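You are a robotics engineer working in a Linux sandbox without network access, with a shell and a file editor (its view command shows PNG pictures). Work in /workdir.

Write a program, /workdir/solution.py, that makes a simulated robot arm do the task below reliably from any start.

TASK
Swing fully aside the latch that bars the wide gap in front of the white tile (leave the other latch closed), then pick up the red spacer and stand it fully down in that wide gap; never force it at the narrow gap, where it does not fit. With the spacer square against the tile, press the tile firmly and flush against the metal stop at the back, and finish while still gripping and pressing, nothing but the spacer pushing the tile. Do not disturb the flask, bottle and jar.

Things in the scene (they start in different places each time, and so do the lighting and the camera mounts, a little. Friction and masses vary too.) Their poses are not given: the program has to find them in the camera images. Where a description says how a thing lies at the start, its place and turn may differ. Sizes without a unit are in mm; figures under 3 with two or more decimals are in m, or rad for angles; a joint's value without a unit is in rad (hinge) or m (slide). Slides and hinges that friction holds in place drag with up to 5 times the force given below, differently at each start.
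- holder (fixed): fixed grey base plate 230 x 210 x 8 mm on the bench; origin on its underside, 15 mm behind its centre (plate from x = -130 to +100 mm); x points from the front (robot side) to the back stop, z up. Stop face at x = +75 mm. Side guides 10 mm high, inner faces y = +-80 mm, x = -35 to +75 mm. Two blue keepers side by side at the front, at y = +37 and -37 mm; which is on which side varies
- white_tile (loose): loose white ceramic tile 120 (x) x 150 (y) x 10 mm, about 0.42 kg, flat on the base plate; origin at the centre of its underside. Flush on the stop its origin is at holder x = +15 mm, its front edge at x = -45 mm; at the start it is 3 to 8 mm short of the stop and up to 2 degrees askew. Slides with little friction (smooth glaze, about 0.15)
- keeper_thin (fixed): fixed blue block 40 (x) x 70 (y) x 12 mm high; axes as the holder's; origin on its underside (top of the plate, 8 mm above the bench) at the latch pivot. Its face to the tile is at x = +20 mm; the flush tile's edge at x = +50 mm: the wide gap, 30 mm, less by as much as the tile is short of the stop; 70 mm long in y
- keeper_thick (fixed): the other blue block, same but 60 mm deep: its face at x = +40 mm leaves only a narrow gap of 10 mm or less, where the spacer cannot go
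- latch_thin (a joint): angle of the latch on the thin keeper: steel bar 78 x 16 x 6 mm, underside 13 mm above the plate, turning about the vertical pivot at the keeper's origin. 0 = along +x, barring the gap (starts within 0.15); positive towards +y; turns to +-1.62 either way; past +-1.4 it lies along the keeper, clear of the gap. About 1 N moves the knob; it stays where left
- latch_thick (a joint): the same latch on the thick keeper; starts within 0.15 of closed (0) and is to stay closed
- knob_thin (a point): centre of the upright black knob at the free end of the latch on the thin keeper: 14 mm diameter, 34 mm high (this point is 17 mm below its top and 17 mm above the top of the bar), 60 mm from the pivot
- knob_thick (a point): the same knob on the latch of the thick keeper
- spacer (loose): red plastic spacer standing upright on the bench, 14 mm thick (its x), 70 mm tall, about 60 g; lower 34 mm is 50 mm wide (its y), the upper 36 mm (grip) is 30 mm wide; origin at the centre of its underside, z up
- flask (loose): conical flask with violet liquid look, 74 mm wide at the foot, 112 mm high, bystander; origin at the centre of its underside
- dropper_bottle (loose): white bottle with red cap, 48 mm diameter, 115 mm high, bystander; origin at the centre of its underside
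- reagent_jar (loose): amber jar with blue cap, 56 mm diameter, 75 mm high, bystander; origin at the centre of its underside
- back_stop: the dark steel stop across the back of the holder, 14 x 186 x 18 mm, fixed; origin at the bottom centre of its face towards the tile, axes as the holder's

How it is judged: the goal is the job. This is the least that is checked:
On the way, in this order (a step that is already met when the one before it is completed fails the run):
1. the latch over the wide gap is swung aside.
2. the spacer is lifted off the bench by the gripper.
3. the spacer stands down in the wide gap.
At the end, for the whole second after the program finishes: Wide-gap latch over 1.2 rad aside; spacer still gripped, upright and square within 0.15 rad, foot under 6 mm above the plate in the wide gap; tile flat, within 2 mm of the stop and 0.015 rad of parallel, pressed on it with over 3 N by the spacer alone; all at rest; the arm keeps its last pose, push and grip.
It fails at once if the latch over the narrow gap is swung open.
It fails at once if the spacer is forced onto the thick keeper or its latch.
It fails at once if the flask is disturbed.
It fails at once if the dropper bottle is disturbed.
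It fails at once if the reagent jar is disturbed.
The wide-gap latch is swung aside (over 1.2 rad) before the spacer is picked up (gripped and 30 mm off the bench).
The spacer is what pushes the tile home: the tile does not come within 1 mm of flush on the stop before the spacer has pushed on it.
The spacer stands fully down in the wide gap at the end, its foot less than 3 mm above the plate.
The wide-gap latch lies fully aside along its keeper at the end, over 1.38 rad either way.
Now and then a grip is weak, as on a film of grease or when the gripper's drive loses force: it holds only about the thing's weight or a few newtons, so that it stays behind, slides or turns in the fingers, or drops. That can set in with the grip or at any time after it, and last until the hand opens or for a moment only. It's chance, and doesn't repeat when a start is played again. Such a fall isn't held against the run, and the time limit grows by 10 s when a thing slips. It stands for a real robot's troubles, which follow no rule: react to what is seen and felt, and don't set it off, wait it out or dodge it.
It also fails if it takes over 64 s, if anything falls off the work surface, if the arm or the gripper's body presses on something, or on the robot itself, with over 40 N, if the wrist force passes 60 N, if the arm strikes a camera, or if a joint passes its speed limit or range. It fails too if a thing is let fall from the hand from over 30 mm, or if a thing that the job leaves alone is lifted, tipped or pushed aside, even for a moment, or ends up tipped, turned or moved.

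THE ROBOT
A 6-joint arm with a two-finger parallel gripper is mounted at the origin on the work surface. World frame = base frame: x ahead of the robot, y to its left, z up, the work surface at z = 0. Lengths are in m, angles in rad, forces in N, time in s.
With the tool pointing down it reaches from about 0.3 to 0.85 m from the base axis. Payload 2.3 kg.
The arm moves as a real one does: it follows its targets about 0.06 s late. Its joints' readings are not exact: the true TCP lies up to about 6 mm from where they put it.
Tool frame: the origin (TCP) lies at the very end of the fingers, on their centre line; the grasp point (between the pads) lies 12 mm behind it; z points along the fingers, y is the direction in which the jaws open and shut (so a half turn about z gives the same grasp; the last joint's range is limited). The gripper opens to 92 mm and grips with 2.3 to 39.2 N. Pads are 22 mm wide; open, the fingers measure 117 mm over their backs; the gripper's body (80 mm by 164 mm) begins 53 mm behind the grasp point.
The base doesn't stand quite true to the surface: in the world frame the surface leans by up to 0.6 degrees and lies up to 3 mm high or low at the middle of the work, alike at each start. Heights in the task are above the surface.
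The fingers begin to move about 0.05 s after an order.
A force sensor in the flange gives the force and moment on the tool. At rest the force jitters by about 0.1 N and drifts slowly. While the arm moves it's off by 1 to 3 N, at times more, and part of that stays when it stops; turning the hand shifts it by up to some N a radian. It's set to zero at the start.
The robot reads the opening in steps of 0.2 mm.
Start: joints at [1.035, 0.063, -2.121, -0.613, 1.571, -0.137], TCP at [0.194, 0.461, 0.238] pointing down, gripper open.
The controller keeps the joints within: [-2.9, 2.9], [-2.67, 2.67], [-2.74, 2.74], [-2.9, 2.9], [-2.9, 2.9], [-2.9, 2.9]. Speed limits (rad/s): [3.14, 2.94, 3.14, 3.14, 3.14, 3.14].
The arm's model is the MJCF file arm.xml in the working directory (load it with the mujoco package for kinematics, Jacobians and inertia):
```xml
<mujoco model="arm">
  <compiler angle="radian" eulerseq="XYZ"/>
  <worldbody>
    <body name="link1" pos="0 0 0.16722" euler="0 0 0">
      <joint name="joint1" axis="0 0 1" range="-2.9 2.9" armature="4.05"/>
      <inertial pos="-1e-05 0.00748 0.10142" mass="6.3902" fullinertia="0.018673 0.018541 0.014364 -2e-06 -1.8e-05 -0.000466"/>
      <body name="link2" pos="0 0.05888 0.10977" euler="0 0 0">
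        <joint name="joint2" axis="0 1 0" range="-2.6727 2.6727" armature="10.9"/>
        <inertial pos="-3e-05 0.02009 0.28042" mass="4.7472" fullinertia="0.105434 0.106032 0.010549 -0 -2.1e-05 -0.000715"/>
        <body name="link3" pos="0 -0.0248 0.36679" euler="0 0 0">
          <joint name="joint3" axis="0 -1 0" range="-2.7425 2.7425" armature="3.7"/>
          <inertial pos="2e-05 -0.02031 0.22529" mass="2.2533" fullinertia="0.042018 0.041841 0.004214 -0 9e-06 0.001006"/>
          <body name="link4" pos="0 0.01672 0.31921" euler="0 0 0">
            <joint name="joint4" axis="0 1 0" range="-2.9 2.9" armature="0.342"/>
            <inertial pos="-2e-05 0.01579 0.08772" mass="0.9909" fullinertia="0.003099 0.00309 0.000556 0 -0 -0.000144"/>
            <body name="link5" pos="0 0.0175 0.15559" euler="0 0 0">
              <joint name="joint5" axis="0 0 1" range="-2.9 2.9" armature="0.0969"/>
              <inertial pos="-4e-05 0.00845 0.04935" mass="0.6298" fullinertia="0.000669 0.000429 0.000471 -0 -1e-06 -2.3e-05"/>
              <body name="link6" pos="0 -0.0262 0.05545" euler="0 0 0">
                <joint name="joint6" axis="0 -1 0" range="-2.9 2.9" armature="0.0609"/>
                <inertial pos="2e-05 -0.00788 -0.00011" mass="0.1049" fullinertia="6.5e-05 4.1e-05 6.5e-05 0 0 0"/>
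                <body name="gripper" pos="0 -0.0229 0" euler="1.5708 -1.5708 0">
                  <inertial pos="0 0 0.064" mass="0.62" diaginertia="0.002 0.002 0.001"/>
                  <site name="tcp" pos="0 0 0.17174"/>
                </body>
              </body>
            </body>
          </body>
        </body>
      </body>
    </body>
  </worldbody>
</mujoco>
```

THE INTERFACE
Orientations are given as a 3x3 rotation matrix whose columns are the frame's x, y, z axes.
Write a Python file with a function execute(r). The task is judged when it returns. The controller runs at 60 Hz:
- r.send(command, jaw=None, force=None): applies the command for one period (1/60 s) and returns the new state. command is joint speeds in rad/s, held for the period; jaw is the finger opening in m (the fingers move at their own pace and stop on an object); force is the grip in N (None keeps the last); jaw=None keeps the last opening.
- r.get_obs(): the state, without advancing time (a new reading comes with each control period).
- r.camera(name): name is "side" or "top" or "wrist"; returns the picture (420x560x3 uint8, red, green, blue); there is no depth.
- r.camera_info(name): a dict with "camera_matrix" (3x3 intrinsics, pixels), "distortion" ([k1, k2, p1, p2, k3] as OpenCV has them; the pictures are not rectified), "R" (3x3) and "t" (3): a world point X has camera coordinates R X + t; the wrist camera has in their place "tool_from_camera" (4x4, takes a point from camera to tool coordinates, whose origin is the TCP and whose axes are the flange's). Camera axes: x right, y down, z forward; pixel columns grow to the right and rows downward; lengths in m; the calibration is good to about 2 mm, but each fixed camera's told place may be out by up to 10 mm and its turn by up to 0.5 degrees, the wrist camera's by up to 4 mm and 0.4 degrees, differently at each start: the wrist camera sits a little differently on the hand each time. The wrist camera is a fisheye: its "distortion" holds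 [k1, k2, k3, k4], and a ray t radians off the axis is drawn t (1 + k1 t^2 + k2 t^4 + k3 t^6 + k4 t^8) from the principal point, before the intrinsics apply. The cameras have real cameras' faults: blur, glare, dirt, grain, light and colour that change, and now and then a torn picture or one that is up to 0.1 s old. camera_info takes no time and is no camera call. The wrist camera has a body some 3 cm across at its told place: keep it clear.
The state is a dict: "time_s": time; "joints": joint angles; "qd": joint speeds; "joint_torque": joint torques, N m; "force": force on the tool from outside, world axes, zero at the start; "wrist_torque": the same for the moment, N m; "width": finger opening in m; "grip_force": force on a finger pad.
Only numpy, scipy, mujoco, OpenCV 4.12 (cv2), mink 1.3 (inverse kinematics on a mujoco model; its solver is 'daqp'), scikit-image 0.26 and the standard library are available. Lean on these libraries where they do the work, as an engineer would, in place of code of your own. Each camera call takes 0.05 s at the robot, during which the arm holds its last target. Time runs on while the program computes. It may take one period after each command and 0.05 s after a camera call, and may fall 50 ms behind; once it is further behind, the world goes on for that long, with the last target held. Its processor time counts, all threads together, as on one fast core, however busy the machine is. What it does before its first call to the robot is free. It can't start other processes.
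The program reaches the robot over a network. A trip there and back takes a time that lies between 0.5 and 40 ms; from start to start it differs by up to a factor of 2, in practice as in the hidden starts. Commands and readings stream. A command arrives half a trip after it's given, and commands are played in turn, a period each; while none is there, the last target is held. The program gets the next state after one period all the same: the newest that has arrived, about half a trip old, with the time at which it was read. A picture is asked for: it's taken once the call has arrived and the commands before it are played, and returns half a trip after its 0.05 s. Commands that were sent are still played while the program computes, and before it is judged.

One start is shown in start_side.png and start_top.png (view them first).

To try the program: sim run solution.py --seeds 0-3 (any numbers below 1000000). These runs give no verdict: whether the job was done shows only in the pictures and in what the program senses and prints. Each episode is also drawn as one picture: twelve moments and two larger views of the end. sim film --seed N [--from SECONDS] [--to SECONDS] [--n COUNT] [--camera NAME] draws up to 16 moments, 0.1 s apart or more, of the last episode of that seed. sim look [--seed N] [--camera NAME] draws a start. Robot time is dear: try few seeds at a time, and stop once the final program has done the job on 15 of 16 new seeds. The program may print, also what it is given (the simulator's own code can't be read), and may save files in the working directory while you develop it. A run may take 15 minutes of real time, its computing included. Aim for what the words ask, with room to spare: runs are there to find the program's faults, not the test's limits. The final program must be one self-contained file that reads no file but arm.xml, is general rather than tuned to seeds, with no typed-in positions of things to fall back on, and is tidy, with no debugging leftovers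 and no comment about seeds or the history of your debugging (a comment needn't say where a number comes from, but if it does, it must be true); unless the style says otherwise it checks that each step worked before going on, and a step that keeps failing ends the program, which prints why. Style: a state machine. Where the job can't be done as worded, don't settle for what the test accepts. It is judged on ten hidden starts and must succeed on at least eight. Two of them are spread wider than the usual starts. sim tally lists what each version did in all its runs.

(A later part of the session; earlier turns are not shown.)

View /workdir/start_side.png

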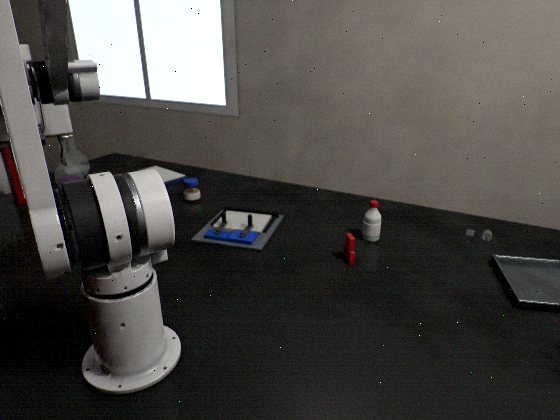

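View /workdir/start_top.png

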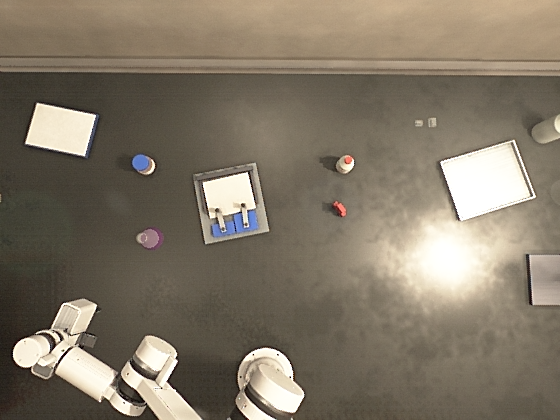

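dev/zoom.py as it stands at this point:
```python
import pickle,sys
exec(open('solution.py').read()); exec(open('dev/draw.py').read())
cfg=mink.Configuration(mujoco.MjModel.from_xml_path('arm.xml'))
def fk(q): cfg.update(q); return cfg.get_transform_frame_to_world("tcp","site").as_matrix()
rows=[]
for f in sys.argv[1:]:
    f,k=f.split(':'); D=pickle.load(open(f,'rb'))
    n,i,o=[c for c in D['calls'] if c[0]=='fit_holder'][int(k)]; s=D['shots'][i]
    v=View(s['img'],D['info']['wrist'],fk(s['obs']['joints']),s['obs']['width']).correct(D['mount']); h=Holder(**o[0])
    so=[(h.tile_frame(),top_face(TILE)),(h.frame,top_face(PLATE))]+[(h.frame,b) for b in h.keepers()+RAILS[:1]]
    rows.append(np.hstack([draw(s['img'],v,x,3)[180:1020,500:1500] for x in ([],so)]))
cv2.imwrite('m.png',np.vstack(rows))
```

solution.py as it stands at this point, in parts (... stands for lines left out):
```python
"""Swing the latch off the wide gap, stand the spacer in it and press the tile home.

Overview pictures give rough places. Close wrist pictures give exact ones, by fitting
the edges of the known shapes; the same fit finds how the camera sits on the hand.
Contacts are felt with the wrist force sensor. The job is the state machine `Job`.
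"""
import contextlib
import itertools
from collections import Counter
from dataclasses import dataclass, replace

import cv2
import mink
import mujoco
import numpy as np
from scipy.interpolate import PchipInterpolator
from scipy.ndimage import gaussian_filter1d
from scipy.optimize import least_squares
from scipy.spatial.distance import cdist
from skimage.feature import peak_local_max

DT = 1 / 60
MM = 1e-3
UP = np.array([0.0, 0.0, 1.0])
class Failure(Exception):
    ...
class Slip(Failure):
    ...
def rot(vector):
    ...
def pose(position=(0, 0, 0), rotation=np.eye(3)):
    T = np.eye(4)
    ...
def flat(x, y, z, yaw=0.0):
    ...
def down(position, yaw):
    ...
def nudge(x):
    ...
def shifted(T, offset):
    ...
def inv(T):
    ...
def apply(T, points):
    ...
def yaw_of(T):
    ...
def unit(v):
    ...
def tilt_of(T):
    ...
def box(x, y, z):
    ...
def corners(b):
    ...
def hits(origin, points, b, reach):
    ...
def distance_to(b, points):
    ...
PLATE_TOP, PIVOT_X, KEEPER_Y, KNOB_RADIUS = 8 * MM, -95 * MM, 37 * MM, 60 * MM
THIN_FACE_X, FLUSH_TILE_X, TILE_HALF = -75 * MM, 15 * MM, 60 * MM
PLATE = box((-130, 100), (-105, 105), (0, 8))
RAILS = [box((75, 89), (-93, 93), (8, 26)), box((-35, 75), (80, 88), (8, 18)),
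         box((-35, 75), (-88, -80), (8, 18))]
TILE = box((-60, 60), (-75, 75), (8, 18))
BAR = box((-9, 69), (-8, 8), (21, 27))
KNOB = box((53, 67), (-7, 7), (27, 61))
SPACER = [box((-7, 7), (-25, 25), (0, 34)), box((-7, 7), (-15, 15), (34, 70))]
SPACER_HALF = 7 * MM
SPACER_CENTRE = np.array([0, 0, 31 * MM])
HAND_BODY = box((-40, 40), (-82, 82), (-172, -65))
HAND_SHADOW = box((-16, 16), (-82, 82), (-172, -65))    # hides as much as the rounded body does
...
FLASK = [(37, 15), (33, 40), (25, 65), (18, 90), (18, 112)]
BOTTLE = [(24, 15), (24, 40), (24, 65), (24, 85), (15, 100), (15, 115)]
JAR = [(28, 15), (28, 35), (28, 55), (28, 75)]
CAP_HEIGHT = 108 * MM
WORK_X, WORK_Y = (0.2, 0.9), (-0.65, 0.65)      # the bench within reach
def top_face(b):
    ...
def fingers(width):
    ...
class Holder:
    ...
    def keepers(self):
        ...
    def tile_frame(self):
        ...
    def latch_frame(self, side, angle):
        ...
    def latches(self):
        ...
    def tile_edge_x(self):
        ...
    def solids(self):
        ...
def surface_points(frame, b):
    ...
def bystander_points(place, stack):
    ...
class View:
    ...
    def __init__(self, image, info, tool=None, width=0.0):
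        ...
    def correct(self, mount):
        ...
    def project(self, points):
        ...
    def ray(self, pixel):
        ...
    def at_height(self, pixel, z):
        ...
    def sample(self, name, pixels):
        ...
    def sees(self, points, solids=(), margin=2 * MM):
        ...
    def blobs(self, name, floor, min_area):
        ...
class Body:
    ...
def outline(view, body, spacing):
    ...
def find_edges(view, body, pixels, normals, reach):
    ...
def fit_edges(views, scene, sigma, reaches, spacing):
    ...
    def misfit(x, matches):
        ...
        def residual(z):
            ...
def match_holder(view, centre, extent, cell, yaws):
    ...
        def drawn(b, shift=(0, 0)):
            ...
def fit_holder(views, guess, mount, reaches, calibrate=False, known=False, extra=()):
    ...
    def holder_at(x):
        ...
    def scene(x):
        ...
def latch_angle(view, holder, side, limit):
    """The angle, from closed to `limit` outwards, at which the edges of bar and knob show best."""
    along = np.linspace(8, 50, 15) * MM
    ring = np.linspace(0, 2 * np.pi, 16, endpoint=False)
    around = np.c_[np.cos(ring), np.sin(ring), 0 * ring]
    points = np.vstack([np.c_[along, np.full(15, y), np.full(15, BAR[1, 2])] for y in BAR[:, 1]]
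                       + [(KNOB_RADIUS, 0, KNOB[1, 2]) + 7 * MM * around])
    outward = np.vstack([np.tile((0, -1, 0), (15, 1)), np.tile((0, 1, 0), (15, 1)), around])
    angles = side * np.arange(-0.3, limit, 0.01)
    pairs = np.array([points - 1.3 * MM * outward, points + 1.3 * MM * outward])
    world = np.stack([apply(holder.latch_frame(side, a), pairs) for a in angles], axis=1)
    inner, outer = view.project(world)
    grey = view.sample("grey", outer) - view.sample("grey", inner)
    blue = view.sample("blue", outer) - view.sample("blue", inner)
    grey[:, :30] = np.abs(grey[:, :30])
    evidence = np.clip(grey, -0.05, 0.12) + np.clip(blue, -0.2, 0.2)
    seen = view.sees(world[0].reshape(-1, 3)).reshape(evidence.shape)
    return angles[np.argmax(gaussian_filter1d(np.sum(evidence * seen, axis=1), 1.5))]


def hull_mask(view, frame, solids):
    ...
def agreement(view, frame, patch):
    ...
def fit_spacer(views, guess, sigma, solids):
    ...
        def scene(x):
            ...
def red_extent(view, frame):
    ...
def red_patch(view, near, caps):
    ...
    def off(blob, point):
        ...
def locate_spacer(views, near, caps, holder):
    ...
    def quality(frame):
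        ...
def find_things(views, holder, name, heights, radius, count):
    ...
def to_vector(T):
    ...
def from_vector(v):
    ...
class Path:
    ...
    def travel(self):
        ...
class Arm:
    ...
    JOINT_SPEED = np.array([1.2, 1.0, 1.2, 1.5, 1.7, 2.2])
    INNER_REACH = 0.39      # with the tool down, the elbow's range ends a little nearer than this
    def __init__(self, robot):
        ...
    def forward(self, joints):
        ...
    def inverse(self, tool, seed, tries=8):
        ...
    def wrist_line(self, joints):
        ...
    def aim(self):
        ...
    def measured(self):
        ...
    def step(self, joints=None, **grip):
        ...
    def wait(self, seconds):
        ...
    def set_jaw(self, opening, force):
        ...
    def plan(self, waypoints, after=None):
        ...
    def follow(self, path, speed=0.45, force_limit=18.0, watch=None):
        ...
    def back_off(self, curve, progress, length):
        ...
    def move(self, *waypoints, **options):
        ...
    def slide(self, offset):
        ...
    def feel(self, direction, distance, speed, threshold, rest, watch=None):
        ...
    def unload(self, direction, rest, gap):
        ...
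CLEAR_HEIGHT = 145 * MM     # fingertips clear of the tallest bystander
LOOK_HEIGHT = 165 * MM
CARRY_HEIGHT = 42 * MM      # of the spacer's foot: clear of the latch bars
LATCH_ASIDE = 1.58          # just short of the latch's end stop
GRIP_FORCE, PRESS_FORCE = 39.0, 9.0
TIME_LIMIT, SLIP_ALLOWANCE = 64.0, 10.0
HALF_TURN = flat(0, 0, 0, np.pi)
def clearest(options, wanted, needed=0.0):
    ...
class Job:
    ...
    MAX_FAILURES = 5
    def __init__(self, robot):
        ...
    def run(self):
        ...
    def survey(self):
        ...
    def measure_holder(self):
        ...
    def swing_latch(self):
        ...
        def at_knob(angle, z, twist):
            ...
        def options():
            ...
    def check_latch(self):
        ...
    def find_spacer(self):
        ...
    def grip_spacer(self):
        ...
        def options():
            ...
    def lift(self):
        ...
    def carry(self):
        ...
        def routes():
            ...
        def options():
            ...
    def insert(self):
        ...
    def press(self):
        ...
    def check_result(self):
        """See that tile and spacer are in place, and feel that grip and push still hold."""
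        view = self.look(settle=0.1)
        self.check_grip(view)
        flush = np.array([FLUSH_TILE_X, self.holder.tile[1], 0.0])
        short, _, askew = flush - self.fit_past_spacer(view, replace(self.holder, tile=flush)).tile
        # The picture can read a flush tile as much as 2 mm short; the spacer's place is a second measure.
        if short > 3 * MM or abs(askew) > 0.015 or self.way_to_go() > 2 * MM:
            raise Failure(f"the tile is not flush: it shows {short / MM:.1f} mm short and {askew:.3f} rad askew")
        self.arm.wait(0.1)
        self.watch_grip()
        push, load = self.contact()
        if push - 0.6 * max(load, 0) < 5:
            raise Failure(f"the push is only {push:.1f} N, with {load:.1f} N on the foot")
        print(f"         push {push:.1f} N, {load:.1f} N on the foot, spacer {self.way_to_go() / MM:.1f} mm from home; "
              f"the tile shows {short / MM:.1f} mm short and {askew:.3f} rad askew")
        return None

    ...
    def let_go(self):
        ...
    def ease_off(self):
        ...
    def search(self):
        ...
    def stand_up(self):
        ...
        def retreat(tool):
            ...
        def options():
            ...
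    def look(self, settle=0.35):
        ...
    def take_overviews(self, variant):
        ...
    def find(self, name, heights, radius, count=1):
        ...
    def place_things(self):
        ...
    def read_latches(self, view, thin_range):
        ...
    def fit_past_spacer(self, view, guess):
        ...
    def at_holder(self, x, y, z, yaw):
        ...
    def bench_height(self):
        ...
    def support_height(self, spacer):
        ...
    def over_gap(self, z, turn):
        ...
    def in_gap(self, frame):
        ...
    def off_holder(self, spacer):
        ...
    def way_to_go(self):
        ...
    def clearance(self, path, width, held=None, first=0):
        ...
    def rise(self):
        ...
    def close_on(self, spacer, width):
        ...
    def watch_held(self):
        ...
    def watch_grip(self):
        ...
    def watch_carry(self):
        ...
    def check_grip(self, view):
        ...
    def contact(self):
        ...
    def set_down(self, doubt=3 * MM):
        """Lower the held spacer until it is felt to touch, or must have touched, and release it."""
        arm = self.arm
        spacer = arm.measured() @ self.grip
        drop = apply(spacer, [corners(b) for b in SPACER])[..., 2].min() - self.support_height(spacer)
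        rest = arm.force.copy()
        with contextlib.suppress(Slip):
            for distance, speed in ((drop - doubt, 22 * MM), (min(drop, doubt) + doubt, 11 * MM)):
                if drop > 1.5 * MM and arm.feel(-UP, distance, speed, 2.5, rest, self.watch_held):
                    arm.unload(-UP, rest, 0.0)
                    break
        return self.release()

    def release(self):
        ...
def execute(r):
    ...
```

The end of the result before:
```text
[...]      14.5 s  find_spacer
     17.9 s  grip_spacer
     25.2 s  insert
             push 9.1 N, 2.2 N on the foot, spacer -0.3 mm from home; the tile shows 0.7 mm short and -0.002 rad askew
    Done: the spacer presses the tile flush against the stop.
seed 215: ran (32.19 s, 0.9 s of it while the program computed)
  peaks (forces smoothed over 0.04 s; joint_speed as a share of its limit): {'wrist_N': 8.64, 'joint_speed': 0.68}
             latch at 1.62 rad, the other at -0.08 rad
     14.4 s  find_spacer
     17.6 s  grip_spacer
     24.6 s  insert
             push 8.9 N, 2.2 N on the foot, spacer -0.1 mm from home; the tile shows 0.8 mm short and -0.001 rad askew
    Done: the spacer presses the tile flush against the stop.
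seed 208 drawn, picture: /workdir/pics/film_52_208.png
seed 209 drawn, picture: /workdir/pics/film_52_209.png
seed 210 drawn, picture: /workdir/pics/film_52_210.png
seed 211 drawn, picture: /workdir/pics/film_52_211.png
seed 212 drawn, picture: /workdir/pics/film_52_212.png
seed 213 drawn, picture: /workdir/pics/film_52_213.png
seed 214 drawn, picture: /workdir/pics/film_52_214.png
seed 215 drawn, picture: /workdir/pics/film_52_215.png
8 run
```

```bash
cd /workdir; cat solution.py dev/tail.py > dev/run.py; sim run dev/run.py --seeds 210 | tee /tmp/o.txt | grep -E "fit_holder|push|after|pkl"; f=$(grep -o "data/r_.*pkl" /tmp/o.txt); python dev/zoom.py $f:-2 $f:-1
```

View /workdir/m.png

```text
                . fit_holder [588.52  -1.92   2.96] s-1 tile[11.58  0.74 16.89] m[ 0.21 -1.75 -0.43 -0.67  1.43  0.29] [0.99 1.   1.  ] lat 0.00 0.00
                . fit_holder [588.59  -1.88   2.89] s-1 tile[11.57  0.74 17.3 ] m[-0.14 -1.9  -0.39 -0.84  1.54  3.87] [0.96 0.97 0.99] lat -1.59 -0.11
                . fit_holder [588.19  -1.47   2.52] s-1 tile[11.51  0.55 14.66] m[-0.14 -1.9  -0.39 -0.84  1.54  3.87] [0.95 1.   0.98] lat -1.59 -0.11
                . fit_holder [588.15  -1.64   2.62] s-1 tile[12.44  0.42  3.08] m[-0.14 -1.9  -0.39 -0.84  1.54  3.87] [0.99 0.79 1.  ] lat -1.59 -0.11
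             push 9.0 N, 3.0 N on the foot, spacer -0.3 mm from home; the tile shows 2.6 mm short and -0.003 rad askew
    after 1 s [9.1 2.8] 0.013816 38.97431552410126
    data/r_2156280.pkl
```

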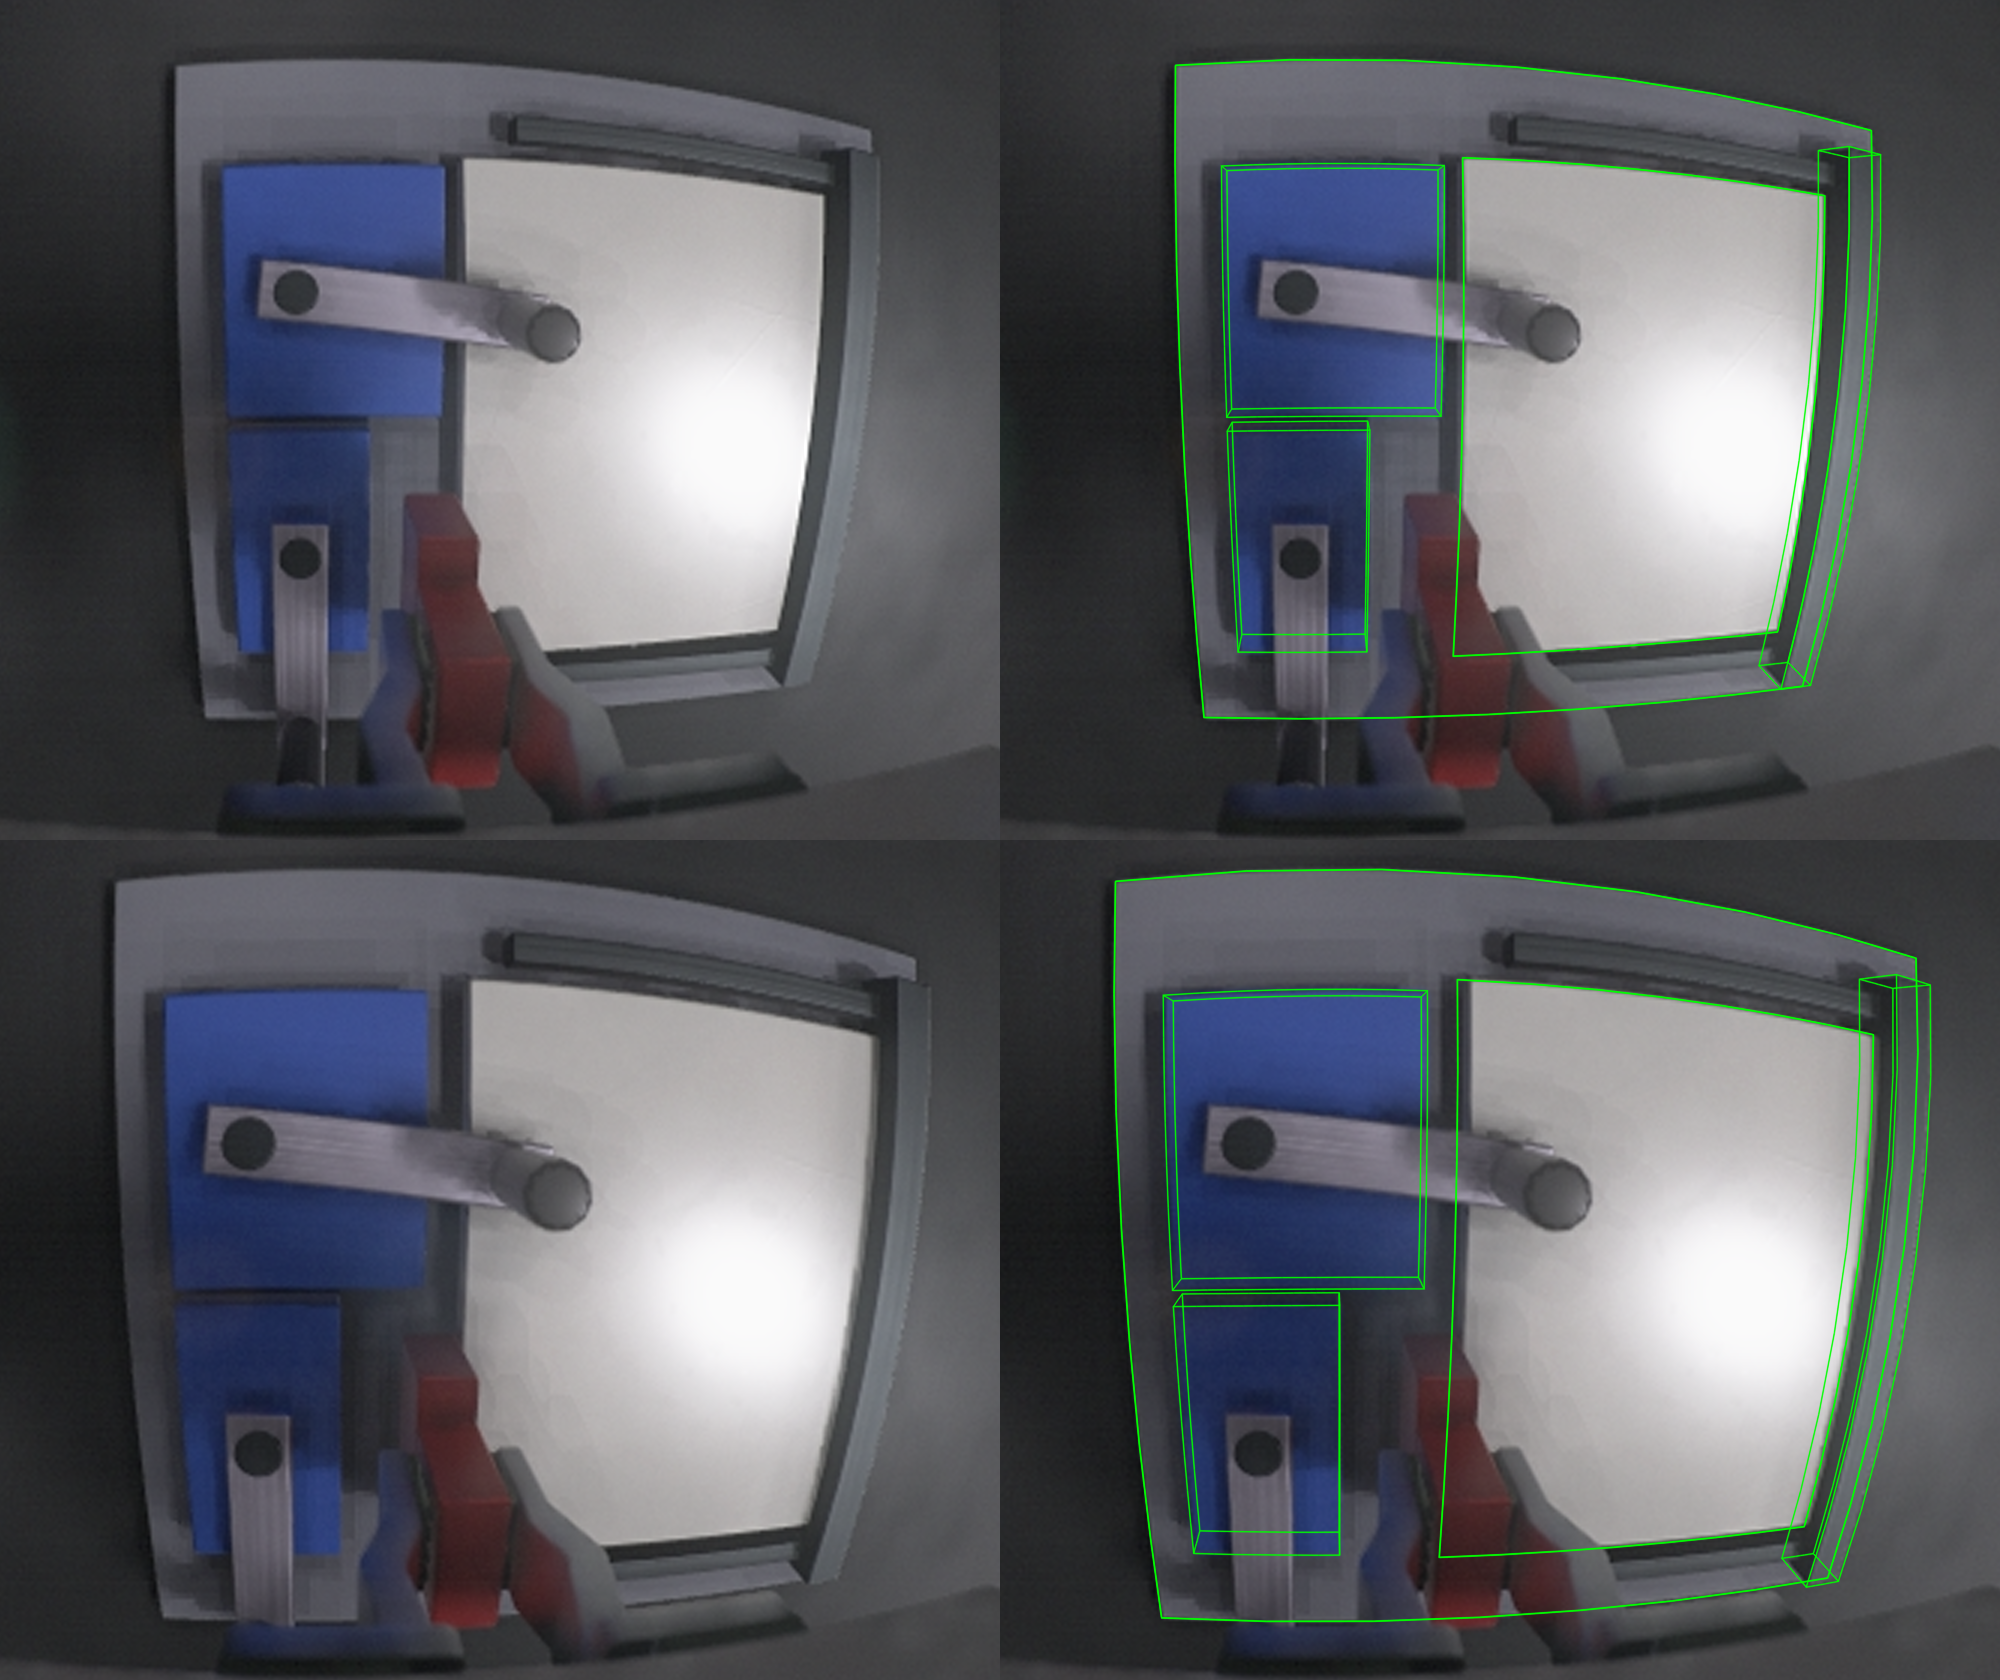

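```bash
cd /workdir; cp solution.py /tmp/tested.py; sed -i "s|# The picture can read a flush tile as much as 2 mm short; the spacer's place is a second measure.|# Next to the stop the tile looks darker and so reads short; the spacer's place is the finer measure.|" solution.py
python - <<'E'
import ast,re,cv2,numpy as np,glob
a,b=open('solution.py').read(),open('/tmp/tested.py').read(); print('same code',ast.dump(ast.parse(a))==ast.dump(ast.parse(b)),a!=b)
names=set(re.findall(r'(?m)^\s*def (\w+)',a))|set(re.findall(r'\b[A-Z][A-Z_]{2,}\b',a))|{'replace','cdist','contextlib','gaussian_filter1d'}
print('unused',[n for n in names if len(re.findall(r'\b'+n+r'\b',a))<2]); print(re.findall(r'(?i).*(?:seed|debug|todo).*',a))
ims=[]
for s in range(200,216):
    im=cv2.imread(f"pics/film_{44 if s<208 else 52}_{s}.png"); t=np.hstack([cv2.resize(im[850:970,200:440],None,fx=1.5,fy=1.5),im[820:1000,720:1040]]); ims.append(cv2.putText(t,str(s),(3,18),0,.6,(0,255,255),2))
ims+=[ims[0]*0]*2
cv2.imwrite('m.png',np.vstack([np.hstack(ims[i:i+3]) for i in range(0,18,3)]))
E
sim tally solution.py | tail -20
```

View /workdir/m.png

```text
same code True True
unused ['MORPH_OPEN', 'CC_STAT_AREA', 'BORDER_REPLICATE', 'execute', 'INTER_LINEAR', 'MORPH_CLOSE']
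['    def inverse(self, tool, seed, tries=8):', '        self.config.update(seed)']
version 1, dev/info.py: 1 runs, on seeds 1; peak wrist force 0 N, highest fall 0 mm, largest shift of a thing to be left alone 0 mm
version 2, dev/collect.py: 3 runs, on seeds 1-2,6; peak wrist force 1 N, highest fall 0 mm, largest shift of a thing to be left alone 0 mm
version 3, dev/run.py: 1 runs, on seeds 1; peak wrist force 14 N, highest fall 0 mm, largest shift of a thing to be left alone 0 mm
version 4, dev/run.py: 5 runs, on seeds 2-6; peak wrist force 35 N, highest fall 0 mm, largest shift of a thing to be left alone 0 mm
version 5, dev/run.py: 5 runs, on seeds 11,23,27,34,43; peak wrist force 10 N, highest fall 0 mm, largest shift of a thing to be left alone 0 mm
version 6, dev/rund.py: 4 runs, on seeds 12,14,21,23; peak wrist force 12 N, highest fall 106 mm, largest shift of a thing to be left alone 0 mm
version 7, dev/rund.py: 3 runs, on seeds 12,23,37; peak wrist force 15 N, highest fall 30 mm, largest shift of a thing to be left alone 0 mm
version 8, dev/rund.py: 2 runs, on seeds 23,28; peak wrist force 11 N, highest fall 23 mm, largest shift of a thing to be left alone 0 mm
version 9, solution.py: 8 runs, on seeds 100-107; peak wrist force 13 N, highest fall 0 mm, largest shift of a thing to be left alone 0 mm
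version 10, dev/run.py: 3 runs, on seeds 100,102,107; peak wrist force 13 N, highest fall 0 mm, largest shift of a thing to be left alone 0 mm
version 11, solution.py: 17 runs, on seeds 102,200-215; peak wrist force 10 N, highest fall 0 mm, largest shift of a thing to be left alone 0 mm
version 12, dev/run.py: 1 runs, on seeds 210; peak wrist force 9 N, highest fall 0 mm, largest shift of a thing to be left alone 0 mm
The program as it stands hasn't run.
```

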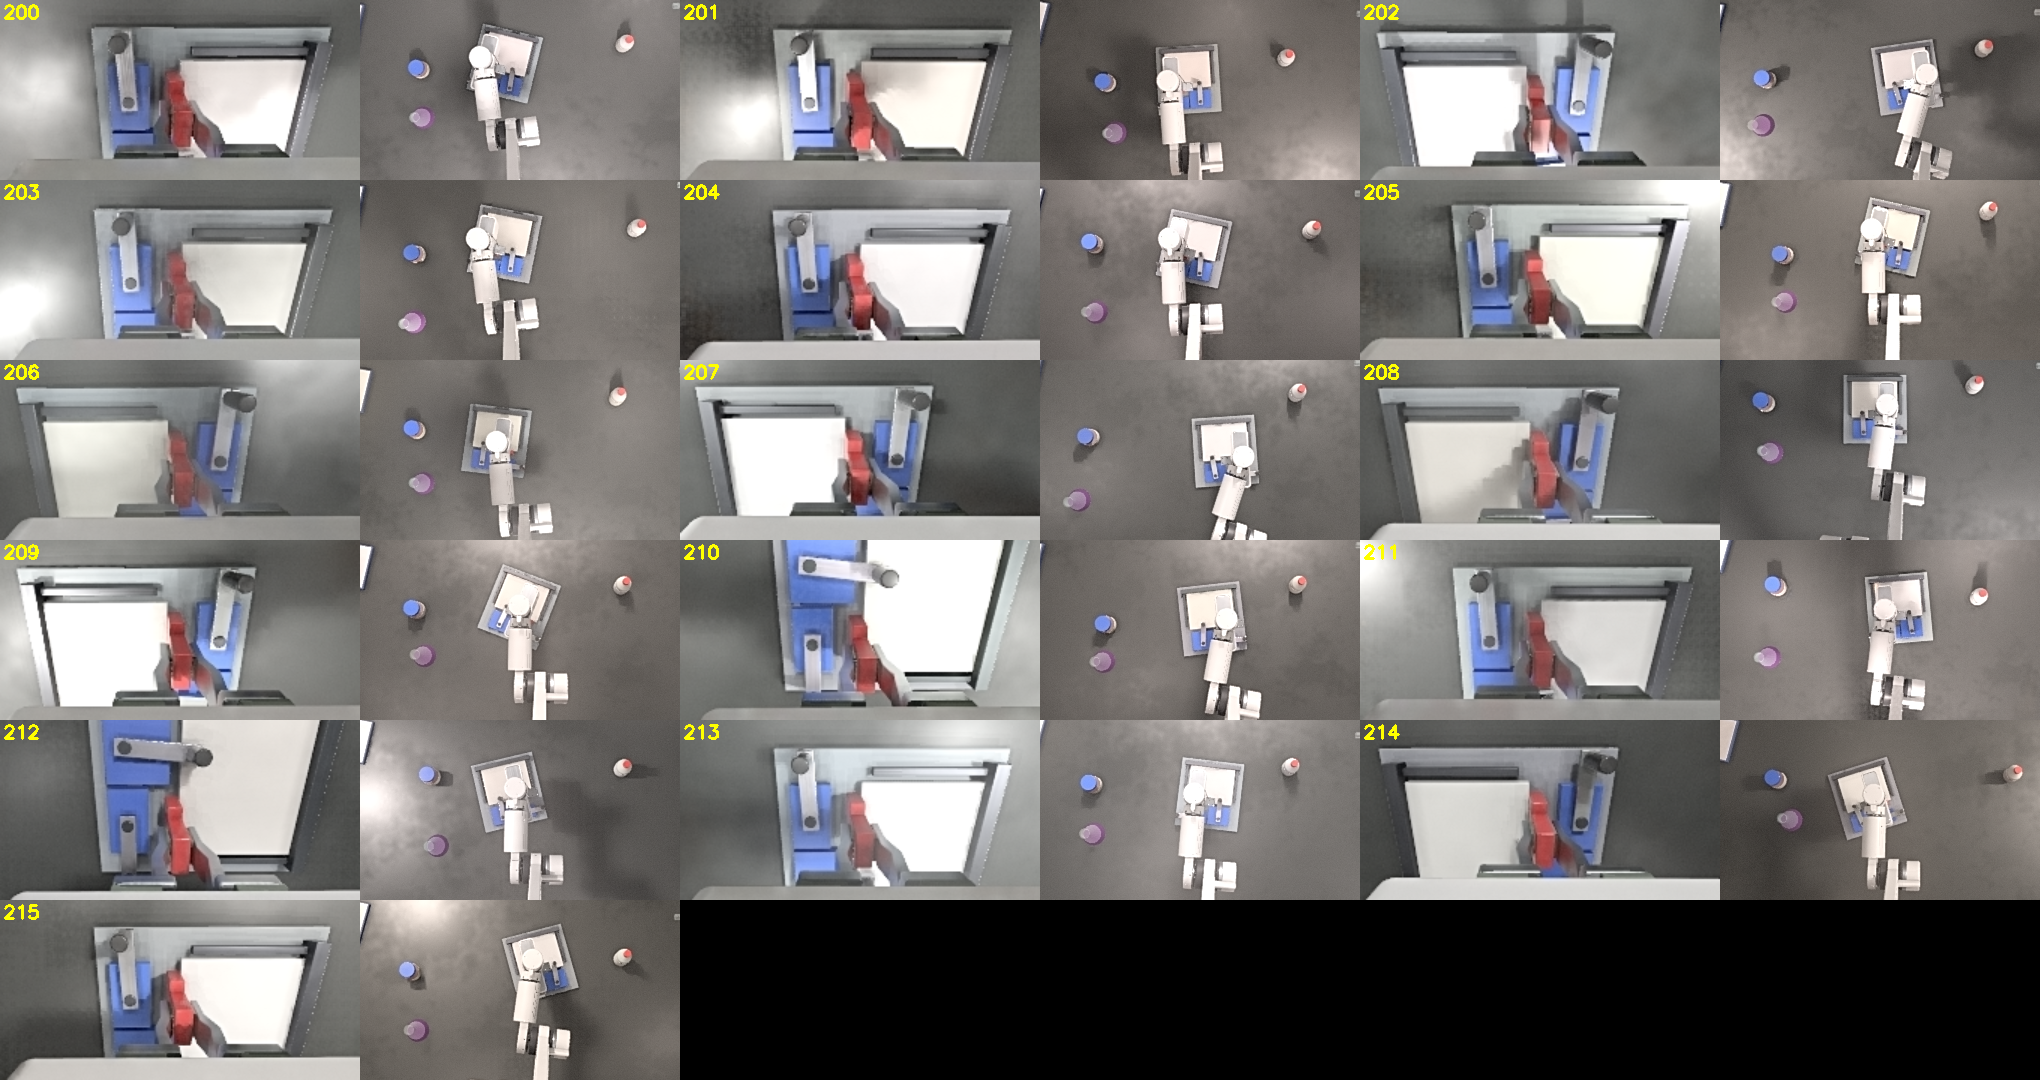

